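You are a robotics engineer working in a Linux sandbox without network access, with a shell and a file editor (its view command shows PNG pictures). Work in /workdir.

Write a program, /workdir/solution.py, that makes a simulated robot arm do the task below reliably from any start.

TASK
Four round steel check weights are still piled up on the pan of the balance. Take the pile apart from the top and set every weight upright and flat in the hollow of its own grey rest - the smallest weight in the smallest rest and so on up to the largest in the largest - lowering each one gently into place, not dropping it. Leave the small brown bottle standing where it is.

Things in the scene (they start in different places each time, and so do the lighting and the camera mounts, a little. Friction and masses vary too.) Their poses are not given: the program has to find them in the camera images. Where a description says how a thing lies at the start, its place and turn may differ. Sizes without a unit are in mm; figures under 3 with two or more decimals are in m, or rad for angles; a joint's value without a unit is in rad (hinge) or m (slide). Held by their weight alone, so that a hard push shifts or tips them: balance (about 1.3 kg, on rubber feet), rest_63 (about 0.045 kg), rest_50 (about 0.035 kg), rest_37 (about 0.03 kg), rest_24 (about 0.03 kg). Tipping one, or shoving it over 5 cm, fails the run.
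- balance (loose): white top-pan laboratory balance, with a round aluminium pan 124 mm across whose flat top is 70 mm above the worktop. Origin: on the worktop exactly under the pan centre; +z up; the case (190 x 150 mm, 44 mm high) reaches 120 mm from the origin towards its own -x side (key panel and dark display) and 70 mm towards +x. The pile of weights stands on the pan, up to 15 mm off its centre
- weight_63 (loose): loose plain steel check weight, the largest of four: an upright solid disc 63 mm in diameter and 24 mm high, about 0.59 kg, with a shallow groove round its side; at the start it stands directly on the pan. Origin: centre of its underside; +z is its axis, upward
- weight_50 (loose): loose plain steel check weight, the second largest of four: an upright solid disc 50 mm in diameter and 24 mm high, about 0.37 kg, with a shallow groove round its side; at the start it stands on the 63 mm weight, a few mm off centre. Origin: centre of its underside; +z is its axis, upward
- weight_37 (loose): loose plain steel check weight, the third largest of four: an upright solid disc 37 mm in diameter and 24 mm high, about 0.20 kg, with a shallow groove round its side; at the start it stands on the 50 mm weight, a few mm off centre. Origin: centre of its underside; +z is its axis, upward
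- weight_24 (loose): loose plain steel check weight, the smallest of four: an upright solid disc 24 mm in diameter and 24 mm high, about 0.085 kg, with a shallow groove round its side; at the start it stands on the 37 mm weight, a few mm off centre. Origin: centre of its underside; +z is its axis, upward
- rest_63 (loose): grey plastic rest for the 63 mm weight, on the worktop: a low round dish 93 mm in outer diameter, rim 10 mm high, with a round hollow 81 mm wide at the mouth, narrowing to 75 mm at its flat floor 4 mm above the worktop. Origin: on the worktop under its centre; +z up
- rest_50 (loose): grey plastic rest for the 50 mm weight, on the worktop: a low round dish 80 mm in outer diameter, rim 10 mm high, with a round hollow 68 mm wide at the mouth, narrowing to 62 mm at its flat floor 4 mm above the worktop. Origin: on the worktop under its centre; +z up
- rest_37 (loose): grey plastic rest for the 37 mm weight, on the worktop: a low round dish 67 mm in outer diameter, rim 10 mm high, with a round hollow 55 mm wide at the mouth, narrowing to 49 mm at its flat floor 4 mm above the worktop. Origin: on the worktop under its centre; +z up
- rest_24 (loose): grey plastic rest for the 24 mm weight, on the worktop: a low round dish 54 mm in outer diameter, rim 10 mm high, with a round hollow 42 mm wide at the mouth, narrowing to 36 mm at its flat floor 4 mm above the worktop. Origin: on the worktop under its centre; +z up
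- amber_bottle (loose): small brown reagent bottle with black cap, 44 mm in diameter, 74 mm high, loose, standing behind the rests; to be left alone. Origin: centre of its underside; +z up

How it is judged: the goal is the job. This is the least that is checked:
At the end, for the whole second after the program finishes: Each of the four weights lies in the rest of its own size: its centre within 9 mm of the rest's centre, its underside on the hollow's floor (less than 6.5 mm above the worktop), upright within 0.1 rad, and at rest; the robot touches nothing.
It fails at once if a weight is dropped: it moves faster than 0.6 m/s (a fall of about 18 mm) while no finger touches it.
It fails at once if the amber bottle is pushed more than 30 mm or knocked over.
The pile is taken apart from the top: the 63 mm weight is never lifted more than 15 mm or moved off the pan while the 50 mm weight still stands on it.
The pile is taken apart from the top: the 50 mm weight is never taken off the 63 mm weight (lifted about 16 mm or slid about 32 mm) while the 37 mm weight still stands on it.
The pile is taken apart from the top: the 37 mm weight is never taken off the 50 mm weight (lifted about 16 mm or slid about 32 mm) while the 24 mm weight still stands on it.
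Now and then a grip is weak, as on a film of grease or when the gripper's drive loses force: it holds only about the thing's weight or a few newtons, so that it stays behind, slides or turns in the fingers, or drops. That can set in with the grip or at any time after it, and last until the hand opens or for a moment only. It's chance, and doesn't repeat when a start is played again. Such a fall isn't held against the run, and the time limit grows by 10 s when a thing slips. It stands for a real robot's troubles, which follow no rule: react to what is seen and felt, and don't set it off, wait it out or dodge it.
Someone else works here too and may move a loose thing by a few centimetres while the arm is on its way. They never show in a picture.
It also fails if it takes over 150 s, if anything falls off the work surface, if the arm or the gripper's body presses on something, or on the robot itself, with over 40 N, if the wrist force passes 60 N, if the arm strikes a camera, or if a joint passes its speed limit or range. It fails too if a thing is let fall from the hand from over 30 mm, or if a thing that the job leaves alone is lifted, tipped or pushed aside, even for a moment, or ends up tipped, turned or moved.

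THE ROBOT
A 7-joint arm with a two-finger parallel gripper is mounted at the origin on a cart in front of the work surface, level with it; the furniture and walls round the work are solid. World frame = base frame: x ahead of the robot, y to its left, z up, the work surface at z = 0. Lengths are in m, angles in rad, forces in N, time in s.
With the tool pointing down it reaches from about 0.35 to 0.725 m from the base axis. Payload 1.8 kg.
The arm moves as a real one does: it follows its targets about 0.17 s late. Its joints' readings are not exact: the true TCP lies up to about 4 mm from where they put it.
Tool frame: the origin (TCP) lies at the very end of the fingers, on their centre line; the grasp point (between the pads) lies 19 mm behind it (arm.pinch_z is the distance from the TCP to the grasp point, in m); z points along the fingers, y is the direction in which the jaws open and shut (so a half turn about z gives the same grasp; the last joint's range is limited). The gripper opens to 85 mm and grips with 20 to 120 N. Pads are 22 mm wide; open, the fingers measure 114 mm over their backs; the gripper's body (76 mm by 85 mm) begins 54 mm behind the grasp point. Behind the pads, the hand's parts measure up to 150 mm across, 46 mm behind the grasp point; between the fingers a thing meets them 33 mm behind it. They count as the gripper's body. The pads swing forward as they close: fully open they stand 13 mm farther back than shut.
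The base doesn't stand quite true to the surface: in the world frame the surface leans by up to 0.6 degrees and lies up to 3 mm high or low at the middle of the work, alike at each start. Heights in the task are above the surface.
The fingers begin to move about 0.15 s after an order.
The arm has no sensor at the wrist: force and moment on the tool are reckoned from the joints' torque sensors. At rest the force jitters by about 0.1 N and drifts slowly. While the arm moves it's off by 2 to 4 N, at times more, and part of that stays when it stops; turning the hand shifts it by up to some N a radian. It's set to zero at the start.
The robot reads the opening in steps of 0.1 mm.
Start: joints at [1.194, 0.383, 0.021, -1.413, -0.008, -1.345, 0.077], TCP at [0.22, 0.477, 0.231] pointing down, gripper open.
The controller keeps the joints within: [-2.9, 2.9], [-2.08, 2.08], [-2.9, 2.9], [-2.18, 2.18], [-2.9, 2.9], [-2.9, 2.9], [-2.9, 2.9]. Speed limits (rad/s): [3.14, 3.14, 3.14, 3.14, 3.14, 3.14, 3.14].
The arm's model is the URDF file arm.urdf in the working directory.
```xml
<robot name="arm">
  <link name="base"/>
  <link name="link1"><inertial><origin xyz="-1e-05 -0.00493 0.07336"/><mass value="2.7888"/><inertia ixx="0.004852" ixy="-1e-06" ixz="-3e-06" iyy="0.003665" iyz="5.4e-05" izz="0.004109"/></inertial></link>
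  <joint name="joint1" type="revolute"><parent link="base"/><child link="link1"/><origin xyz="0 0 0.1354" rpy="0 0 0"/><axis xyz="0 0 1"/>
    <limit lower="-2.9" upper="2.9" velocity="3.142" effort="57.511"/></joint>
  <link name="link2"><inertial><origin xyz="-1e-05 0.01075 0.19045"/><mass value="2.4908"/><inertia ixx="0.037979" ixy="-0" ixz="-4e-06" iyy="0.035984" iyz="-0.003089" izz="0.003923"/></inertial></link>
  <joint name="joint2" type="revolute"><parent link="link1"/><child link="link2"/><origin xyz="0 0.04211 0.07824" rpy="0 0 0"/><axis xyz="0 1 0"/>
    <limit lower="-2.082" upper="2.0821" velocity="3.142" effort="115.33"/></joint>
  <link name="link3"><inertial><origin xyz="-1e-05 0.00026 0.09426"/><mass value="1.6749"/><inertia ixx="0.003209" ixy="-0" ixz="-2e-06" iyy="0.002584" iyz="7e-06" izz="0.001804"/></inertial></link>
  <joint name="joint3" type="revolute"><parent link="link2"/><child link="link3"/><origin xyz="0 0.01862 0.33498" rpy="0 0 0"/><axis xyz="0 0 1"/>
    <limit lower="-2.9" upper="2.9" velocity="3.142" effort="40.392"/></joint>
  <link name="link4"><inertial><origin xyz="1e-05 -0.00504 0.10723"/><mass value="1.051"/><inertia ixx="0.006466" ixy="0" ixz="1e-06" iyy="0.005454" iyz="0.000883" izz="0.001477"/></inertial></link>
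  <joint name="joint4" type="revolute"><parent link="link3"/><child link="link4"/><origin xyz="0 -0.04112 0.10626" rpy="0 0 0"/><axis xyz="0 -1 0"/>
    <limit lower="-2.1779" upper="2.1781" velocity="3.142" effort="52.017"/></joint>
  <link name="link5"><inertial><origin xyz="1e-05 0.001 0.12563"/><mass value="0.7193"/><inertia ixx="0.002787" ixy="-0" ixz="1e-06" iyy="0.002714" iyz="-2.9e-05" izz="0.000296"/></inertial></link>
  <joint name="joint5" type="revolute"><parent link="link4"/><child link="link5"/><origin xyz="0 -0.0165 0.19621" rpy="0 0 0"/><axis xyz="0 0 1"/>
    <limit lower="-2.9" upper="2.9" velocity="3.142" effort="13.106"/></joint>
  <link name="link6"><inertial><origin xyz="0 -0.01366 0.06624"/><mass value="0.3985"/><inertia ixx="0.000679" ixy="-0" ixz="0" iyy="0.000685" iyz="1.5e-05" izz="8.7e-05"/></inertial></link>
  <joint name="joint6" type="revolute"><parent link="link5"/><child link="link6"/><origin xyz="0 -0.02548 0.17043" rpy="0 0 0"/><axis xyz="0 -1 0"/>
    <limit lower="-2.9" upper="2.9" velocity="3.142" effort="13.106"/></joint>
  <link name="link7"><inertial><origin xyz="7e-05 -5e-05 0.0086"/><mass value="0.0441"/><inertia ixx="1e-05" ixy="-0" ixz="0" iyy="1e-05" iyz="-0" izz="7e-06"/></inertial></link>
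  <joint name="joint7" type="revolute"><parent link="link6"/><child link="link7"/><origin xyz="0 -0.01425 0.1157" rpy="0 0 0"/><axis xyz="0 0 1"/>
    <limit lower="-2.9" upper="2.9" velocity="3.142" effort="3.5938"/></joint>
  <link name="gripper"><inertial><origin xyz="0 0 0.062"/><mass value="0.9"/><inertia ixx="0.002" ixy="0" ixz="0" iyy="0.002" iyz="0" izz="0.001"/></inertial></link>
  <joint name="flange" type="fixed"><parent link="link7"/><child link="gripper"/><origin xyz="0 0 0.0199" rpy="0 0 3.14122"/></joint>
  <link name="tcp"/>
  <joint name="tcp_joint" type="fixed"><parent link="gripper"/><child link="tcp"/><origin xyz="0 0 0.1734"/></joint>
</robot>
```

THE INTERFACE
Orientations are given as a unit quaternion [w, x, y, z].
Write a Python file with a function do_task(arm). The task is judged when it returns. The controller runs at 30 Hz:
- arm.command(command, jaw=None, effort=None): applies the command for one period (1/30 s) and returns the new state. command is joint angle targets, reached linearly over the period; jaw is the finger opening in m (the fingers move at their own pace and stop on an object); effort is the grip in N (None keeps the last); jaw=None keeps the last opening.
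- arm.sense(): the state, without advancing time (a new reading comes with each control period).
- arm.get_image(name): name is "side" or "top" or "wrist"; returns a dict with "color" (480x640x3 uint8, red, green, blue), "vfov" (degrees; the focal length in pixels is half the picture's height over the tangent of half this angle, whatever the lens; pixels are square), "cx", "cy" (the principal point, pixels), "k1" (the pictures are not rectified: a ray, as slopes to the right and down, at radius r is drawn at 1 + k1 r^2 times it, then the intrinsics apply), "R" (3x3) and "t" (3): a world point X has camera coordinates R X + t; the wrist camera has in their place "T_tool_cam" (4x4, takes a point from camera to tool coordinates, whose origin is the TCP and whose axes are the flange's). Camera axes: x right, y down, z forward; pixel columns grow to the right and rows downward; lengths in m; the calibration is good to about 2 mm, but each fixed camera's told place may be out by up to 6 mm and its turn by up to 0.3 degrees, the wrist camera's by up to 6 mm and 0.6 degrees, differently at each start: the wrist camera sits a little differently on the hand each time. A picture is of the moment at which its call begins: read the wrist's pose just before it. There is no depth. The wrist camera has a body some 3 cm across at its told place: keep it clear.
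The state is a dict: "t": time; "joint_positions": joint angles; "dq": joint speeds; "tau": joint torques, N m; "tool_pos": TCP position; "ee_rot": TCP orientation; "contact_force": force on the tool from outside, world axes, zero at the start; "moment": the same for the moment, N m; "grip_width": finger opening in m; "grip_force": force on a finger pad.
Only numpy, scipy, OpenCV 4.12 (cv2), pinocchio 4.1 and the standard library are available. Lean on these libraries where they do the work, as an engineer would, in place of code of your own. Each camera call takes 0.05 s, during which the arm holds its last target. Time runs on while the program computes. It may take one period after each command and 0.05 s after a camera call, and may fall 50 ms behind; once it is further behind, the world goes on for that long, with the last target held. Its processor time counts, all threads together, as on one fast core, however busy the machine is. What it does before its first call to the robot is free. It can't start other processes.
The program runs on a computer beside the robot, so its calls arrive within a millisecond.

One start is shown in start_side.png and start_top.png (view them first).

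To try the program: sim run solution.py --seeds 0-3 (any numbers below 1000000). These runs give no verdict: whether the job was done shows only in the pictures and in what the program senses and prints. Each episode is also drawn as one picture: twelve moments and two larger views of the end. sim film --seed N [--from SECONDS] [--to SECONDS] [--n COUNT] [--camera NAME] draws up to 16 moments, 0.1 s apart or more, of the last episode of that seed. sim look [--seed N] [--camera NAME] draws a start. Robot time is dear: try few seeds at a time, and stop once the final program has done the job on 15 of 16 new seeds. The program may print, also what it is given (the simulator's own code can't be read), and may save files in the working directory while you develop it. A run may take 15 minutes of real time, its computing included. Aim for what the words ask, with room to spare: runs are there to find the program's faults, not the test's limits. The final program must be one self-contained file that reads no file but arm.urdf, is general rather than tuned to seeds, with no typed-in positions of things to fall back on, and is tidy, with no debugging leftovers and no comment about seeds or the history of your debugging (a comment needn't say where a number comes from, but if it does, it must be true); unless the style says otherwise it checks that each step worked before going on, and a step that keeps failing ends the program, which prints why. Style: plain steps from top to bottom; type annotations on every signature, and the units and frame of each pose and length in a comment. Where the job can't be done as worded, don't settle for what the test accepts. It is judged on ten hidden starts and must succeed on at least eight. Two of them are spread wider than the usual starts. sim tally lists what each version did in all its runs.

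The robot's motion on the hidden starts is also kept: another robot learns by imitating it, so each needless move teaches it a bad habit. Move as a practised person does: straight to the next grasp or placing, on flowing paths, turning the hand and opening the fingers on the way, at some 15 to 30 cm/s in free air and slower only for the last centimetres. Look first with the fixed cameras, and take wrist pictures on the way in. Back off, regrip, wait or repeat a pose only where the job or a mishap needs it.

View /workdir/start_side.png

View /workdir/start_top.png

```bash
cd /workdir; ls -la; sim --help; sim run --help; sim look --help; nproc; python3 -c "import matplotlib" 
```

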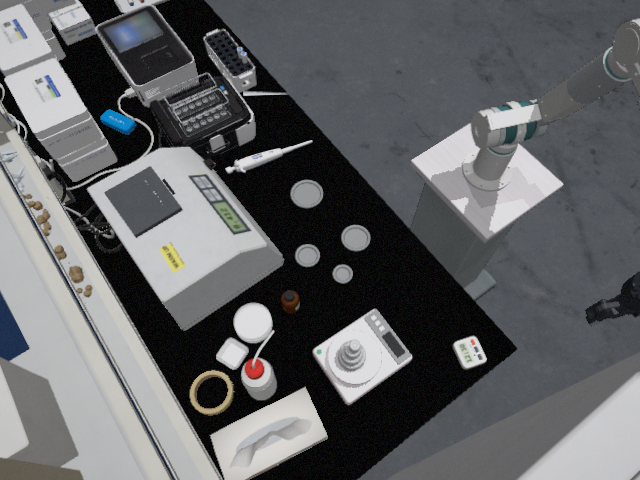

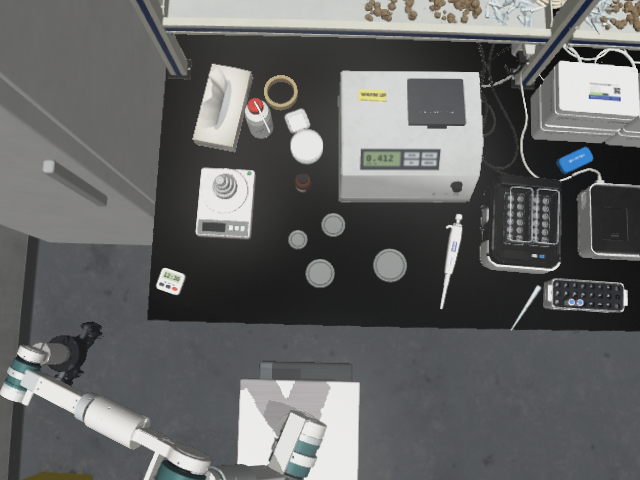

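```text
total 888
drwxr-xr-x  3 agent agent   4096 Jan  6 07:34 .
drwxr-xr-x 23 root  root    4096 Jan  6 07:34 ..
-rw-r--r--  1 agent agent   3451 Jan  1  1970 arm.urdf
drwxr-xr-x  2 agent agent   4096 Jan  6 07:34 pics
-rw-r--r--  1 agent agent 534921 Jan  1  1970 start_side.png
-rw-r--r--  1 agent agent 353725 Jan  1  1970 start_top.png
usage: sim [-h] {run,look,film,tally} ...

positional arguments:
  {run,look,film,tally}

options:
  -h, --help            show this help message and exit
usage: sim run [-h] [--seeds SEEDS] [--film] program

positional arguments:
  program

options:
  -h, --help     show this help message and exit
  --seeds SEEDS
  --film
usage: sim look [-h] [--seed SEED] [--camera CAMERA]

options:
  -h, --help       show this help message and exit
  --seed SEED
  --camera CAMERA
4
Traceback (most recent call last):
  File "<string>", line 1, in <module>
    import matplotlib
ModuleNotFoundError: No module named 'matplotlib'
```

```bash
cd /workdir; mkdir -p data; cat > cap.py <<'E'
import pickle, glob, numpy as np
def do_task(arm):
    d={'s':arm.sense()}
    for n in ('top','side','wrist'):
        d[n]=arm.get_image(n)
    k=len(glob.glob('data/cap*.pkl'))
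    import os,time
    pickle.dump(d,open(f'data/cap_{time.time_ns()}.pkl','wb'))
    print(d['s'],arm.pinch_z,[a for a in dir(arm) if a[0]!='_'])
    for n in ('top','side','wrist'):
        print(n,{k:v for k,v in d[n].items() if k!='color'})
E
time sim run cap.py --seeds 0-0; ls data pics; sim look --seed 1; sim tally
```

```text
seed 0: ran (1.45 s)
  peaks (forces smoothed over 0.04 s; joint_speed as a share of its limit): {'wrist_N': 0.42, 'joint_speed': 0.02}
  printed:
    {'t': 0.0, 'joint_positions': array([ 1.19161225,  0.38890796,  0.02562858, -1.41721452,  0.00291015,
           -1.3441365 ,  0.0776304 ]), 'dq': array([-0.0111651 ,  0.00150427, -0.0079238 , -0.00137636,  0.0767851 ,
            0.00848365,  0.00110169]), 'tau': array([ 1.98918810e-01, -1.73054075e+01, -5.81907511e-01,  7.33503700e+00,
           -3.62280989e-01, -1.52090845e-02,  8.71366009e-03]), 'tool_pos': array([0.2155186 , 0.47741692, 0.22646638]), 'ee_rot': array([-0.00243349,  0.84256674,  0.53853841, -0.00719339]), 'contact_force': array([0., 0., 0.]), 'moment': array([-0.00169411, -0.00109581, -0.0025482 ]), 'grip_force': 0.0, 'grip_width': 0.08544600000000001} 0.0187 ['IKError', 'command', 'get_image', 'pinch_z', 'sense']
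    top {'vfov': 42.60363121306919, 'cx': 323.2300624847943, 'cy': 232.75770064942074, 'k1': -0.08669881934043959, 'R': array([[ 0.00256014, -0.99994545,  0.01012616],
           [-0.98366858, -0.00434063, -0.17993687],
           [ 0.17997101, -0.00950013, -0.98362604]]), 't': array([-0.04417162,  0.5537111 ,  1.58036882])}
    side {'vfov': 48.66256363896616, 'cx': 324.2392578736885, 'cy': 235.82675620611442, 'k1': 0.044351809347156886, 'R': array([[-0.80824391,  0.58869193, -0.01354965],
           [ 0.52173365,  0.70526583, -0.47999387],
           [-0.27301241, -0.39502143, -0.8771672 ]]), 't': array([ 0.46467473, -0.16934815,  1.54814774])}
    wrist {'vfov': 66.41415553175068, 'cx': 317.7041276584937, 'cy': 236.51085687457763, 'k1': 0.01384324762744944, 'T_tool_cam': array([[ 8.83799252e-05, -9.47068089e-01, -3.21032750e-01,
             8.11256327e-02],
           [ 9.99999993e-01,  1.10139119e-04, -4.96189893e-05,
             1.59754315e-02],
           [ 8.23508257e-05, -3.21032743e-01,  9.47068092e-01,
            -1.42520763e-01],
           [ 0.00000000e+00,  0.00000000e+00,  0.00000000e+00,
             1.00000000e+00]])}
1 run
data:
cap_1799220917753249083.pkl

pics:
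picture: /workdir/pics/look_1.png
version 1, cap.py: 1 runs, on seeds 0; peak wrist force 0 N, highest fall 0 mm, largest shift of a thing to be left alone 0 mm
The program as it stands hasn't run.

real	0m5.043s
user	0m0.011s
sys	0m0.015s
```

```bash
cd /workdir; cat > cap.py <<'E'
import pickle, time
def do_task(arm):
    d={'s':arm.sense()}
    for n in ('top','side','wrist'):
        d[n]=arm.get_image(n)
    pickle.dump(d,open(f'data/cap_{time.time_ns()}.pkl','wb'))
E
for s in 1 2 3 4 5 6 7 8 9 10 11; do sim run cap.py --seeds $s-$s | head -1; done
cat > v.py <<'E'
import pickle,glob,cv2,numpy as np
D=[pickle.load(open(f,'rb')) for f in sorted(glob.glob('data/cap_*.pkl'))]
for n in ('top','side'):
    ims=[d[n]['color'][...,::-1] for d in D]
    cv2.imwrite(f'pics/all_{n}.png',np.vstack([np.hstack(ims[i:i+3]) for i in range(0,12,3)]))
for d in D:
    print([np.round(-d[n]['R'].T@d[n]['t'],3) for n in ('top','side')], np.round(d['wrist']['T_tool_cam'][:3,3],4),d['s']['tool_pos'].round(3))
E
python3 v.py
```

View /workdir/pics/all_top.png

View /workdir/pics/all_side.png

```text
seed 1: ran (1.45 s)
seed 2: ran (1.45 s)
seed 3: ran (1.45 s)
seed 4: ran (1.45 s)
seed 5: ran (1.45 s)
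seed 6: ran (1.45 s)
seed 7: ran (1.45 s)
seed 8: ran (1.45 s)
seed 9: ran (1.45 s)
seed 10: ran (1.45 s)
seed 11: ran (1.45 s)
[array([ 0.26 , -0.027,  1.655]), array([0.887, 0.457, 1.283])] [ 0.0811  0.016  -0.1425] [0.216 0.477 0.226]
[array([ 0.26 , -0.037,  1.65 ]), array([0.904, 0.463, 1.306])] [ 0.0811  0.016  -0.1425] [0.216 0.477 0.226]
[array([ 0.246, -0.045,  1.679]), array([0.909, 0.458, 1.301])] [ 0.0811  0.016  -0.1425] [0.216 0.477 0.226]
[array([ 0.262, -0.045,  1.674]), array([0.886, 0.455, 1.298])] [ 0.0811  0.016  -0.1425] [0.216 0.477 0.226]
[array([ 0.262, -0.039,  1.647]), array([0.893, 0.464, 1.307])] [ 0.0811  0.016  -0.1425] [0.216 0.477 0.226]
[array([ 0.237, -0.039,  1.677]), array([0.915, 0.452, 1.292])] [ 0.0811  0.016  -0.1425] [0.216 0.477 0.226]
[array([ 0.244, -0.058,  1.678]), array([0.889, 0.453, 1.307])] [ 0.0811  0.016  -0.1425] [0.216 0.477 0.226]
[array([ 0.262, -0.029,  1.647]), array([0.888, 0.438, 1.277])] [ 0.0811  0.016  -0.1425] [0.216 0.477 0.226]
[array([ 0.236, -0.032,  1.668]), array([0.915, 0.466, 1.3  ])] [ 0.0811  0.016  -0.1425] [0.216 0.477 0.226]
[array([ 0.234, -0.044,  1.674]), array([0.905, 0.438, 1.29 ])] [ 0.0811  0.016  -0.1425] [0.216 0.477 0.226]
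[array([ 0.249, -0.043,  1.681]), array([0.901, 0.478, 1.283])] [ 0.0811  0.016  -0.1425] [0.216 0.477 0.226]
[array([ 0.238, -0.041,  1.648]), array([0.892, 0.455, 1.288])] [ 0.0811  0.016  -0.1425] [0.216 0.477 0.226]
```

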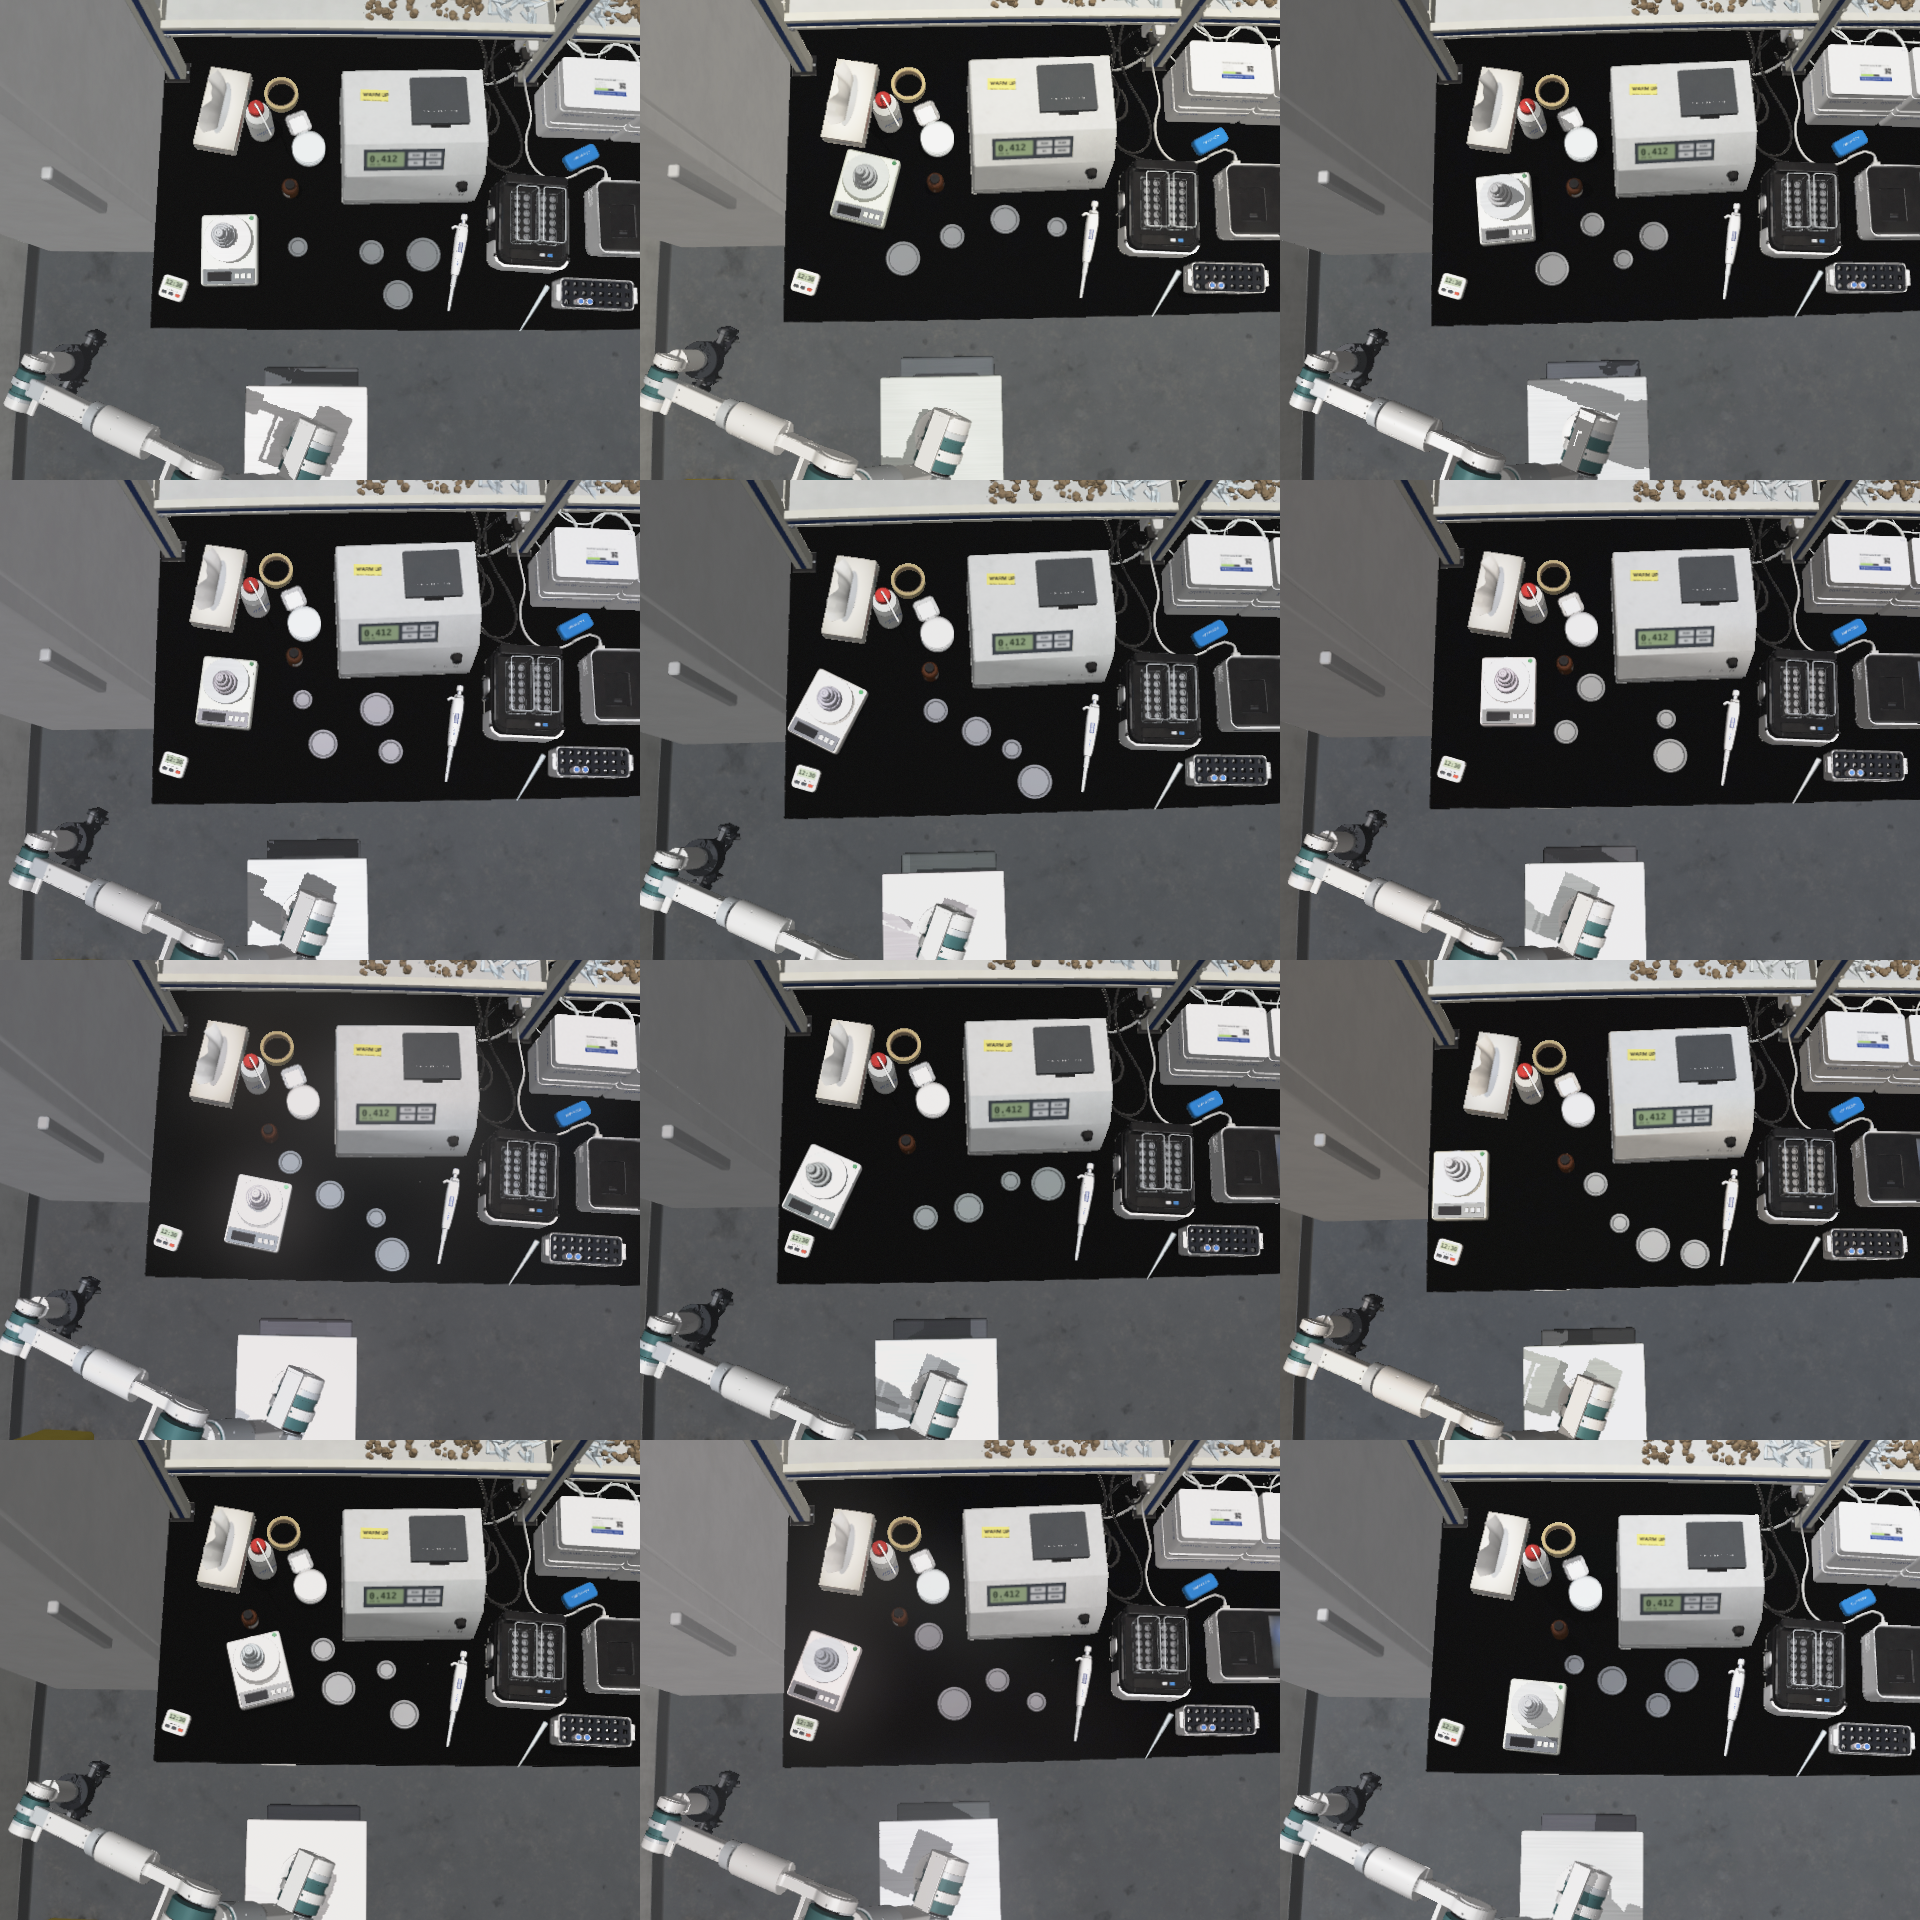

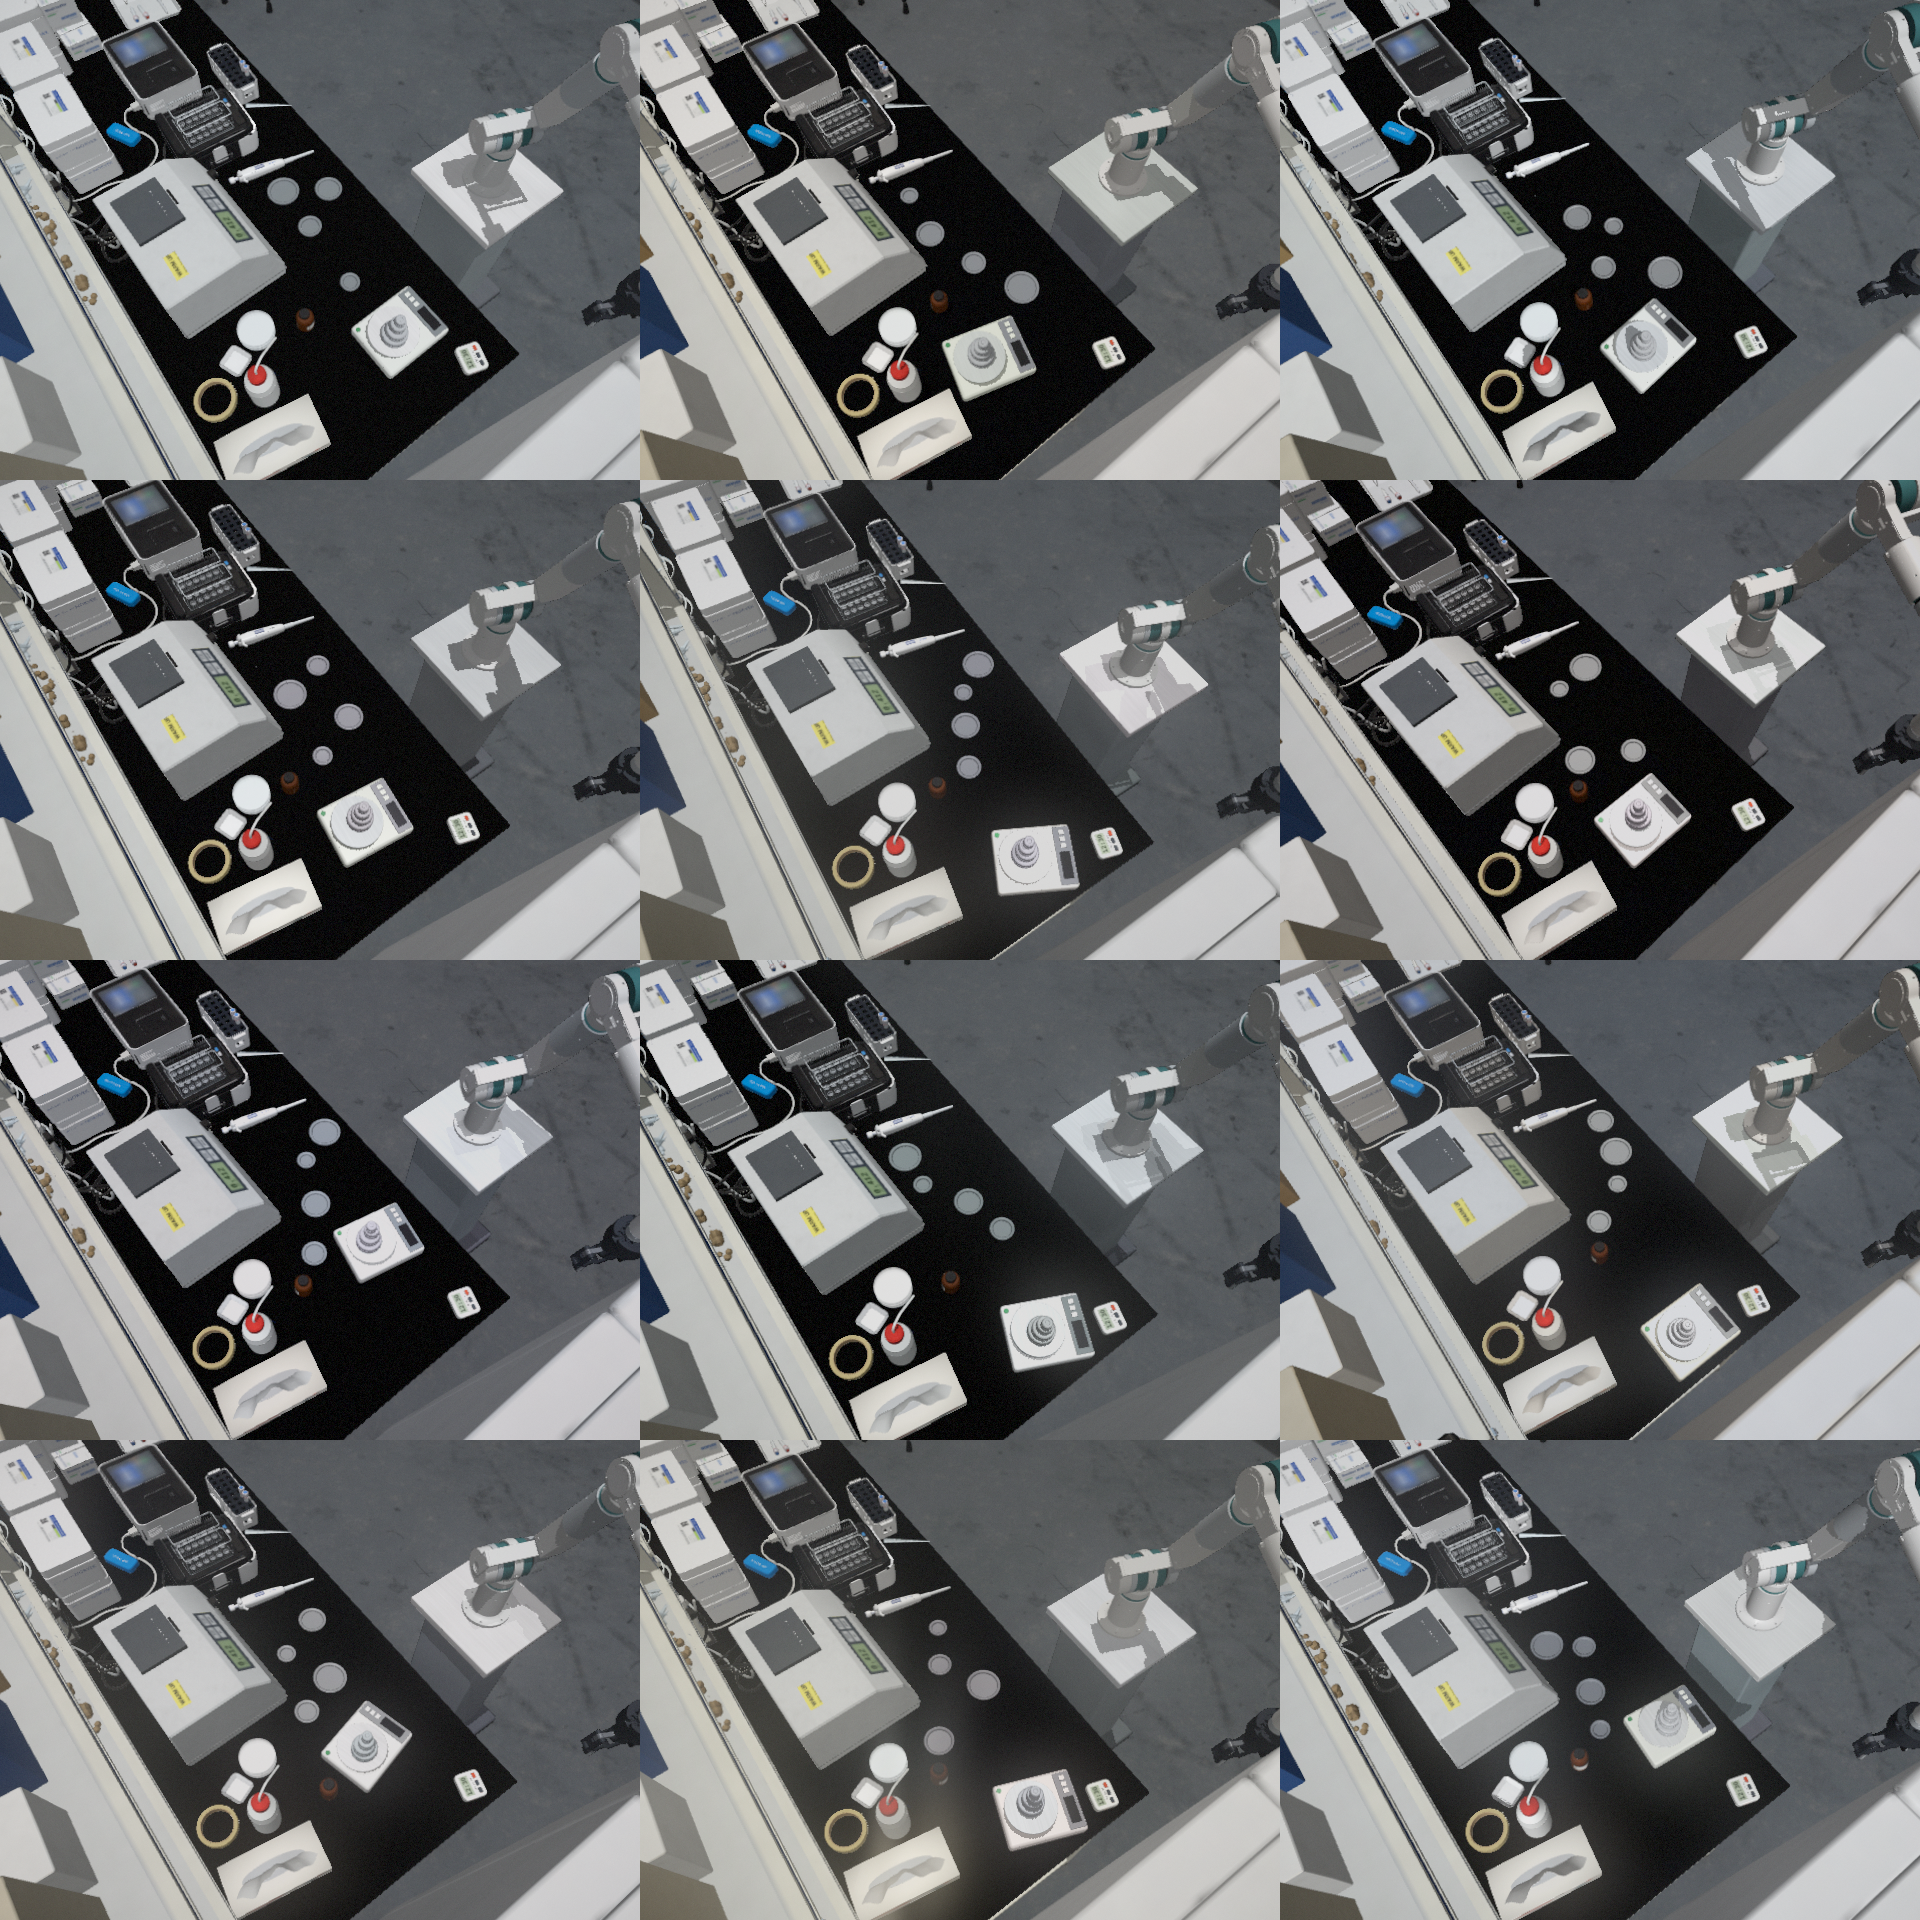

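```bash
cd /workdir; cat > v2.py <<'E'
import pickle,glob,cv2,numpy as np
D=[pickle.load(open(f,'rb')) for f in sorted(glob.glob('data/cap_*.pkl'))]
def proj(c,X):
    P=X@c['R'].T+c['t']; s=P[...,:2]/P[...,2:]; f=240/np.tan(np.radians(c['vfov']/2))
    s=s*(1+c['k1']*(s**2).sum(-1,keepdims=True)); return s*f+[c['cx'],c['cy']]
def ortho(c,z,x0,x1,y0,y1,res):
    xs=np.arange(x1,x0,-res); ys=np.arange(y1,y0,-res)
    X=np.stack(list(np.meshgrid(xs,ys,indexing='ij'))+[np.full((len(xs),len(ys)),z)],-1)
    uv=proj(c,X).astype(np.float32); return cv2.remap(c['color'][...,::-1],uv[...,0],uv[...,1],cv2.INTER_CUBIC)
if __name__=='__main__':
    ims=[]
    for n in('top','side'):
        im=ortho(D[0][n],0.0,0.2,1.1,-0.6,0.5,0.00125).copy()
        for x in np.arange(.2,1.11,.1): cv2.line(im,(0,int((1.1-x)*800)),(880,int((1.1-x)*800)),(0,160,0),1); cv2.putText(im,f'{x:.1f}',(0,int((1.1-x)*800)),0,.5,(0,255,255))
        for y in np.arange(-.6,.51,.1): cv2.line(im,(int((.5-y)*800),0),(int((.5-y)*800),720),(0,160,0),1); cv2.putText(im,f'{y:.1f}',(int((.5-y)*800),700),0,.5,(0,255,255))
        ims.append(im)
    cv2.imwrite('pics/o.png',np.hstack(ims))
    cv2.imwrite('pics/w.png',np.vstack([np.hstack([D[i+j]['wrist']['color'][...,::-1] for j in range(2)]) for i in (0,2)]))
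E
python3 v2.py
```

View /workdir/pics/o.png

View /workdir/pics/w.png

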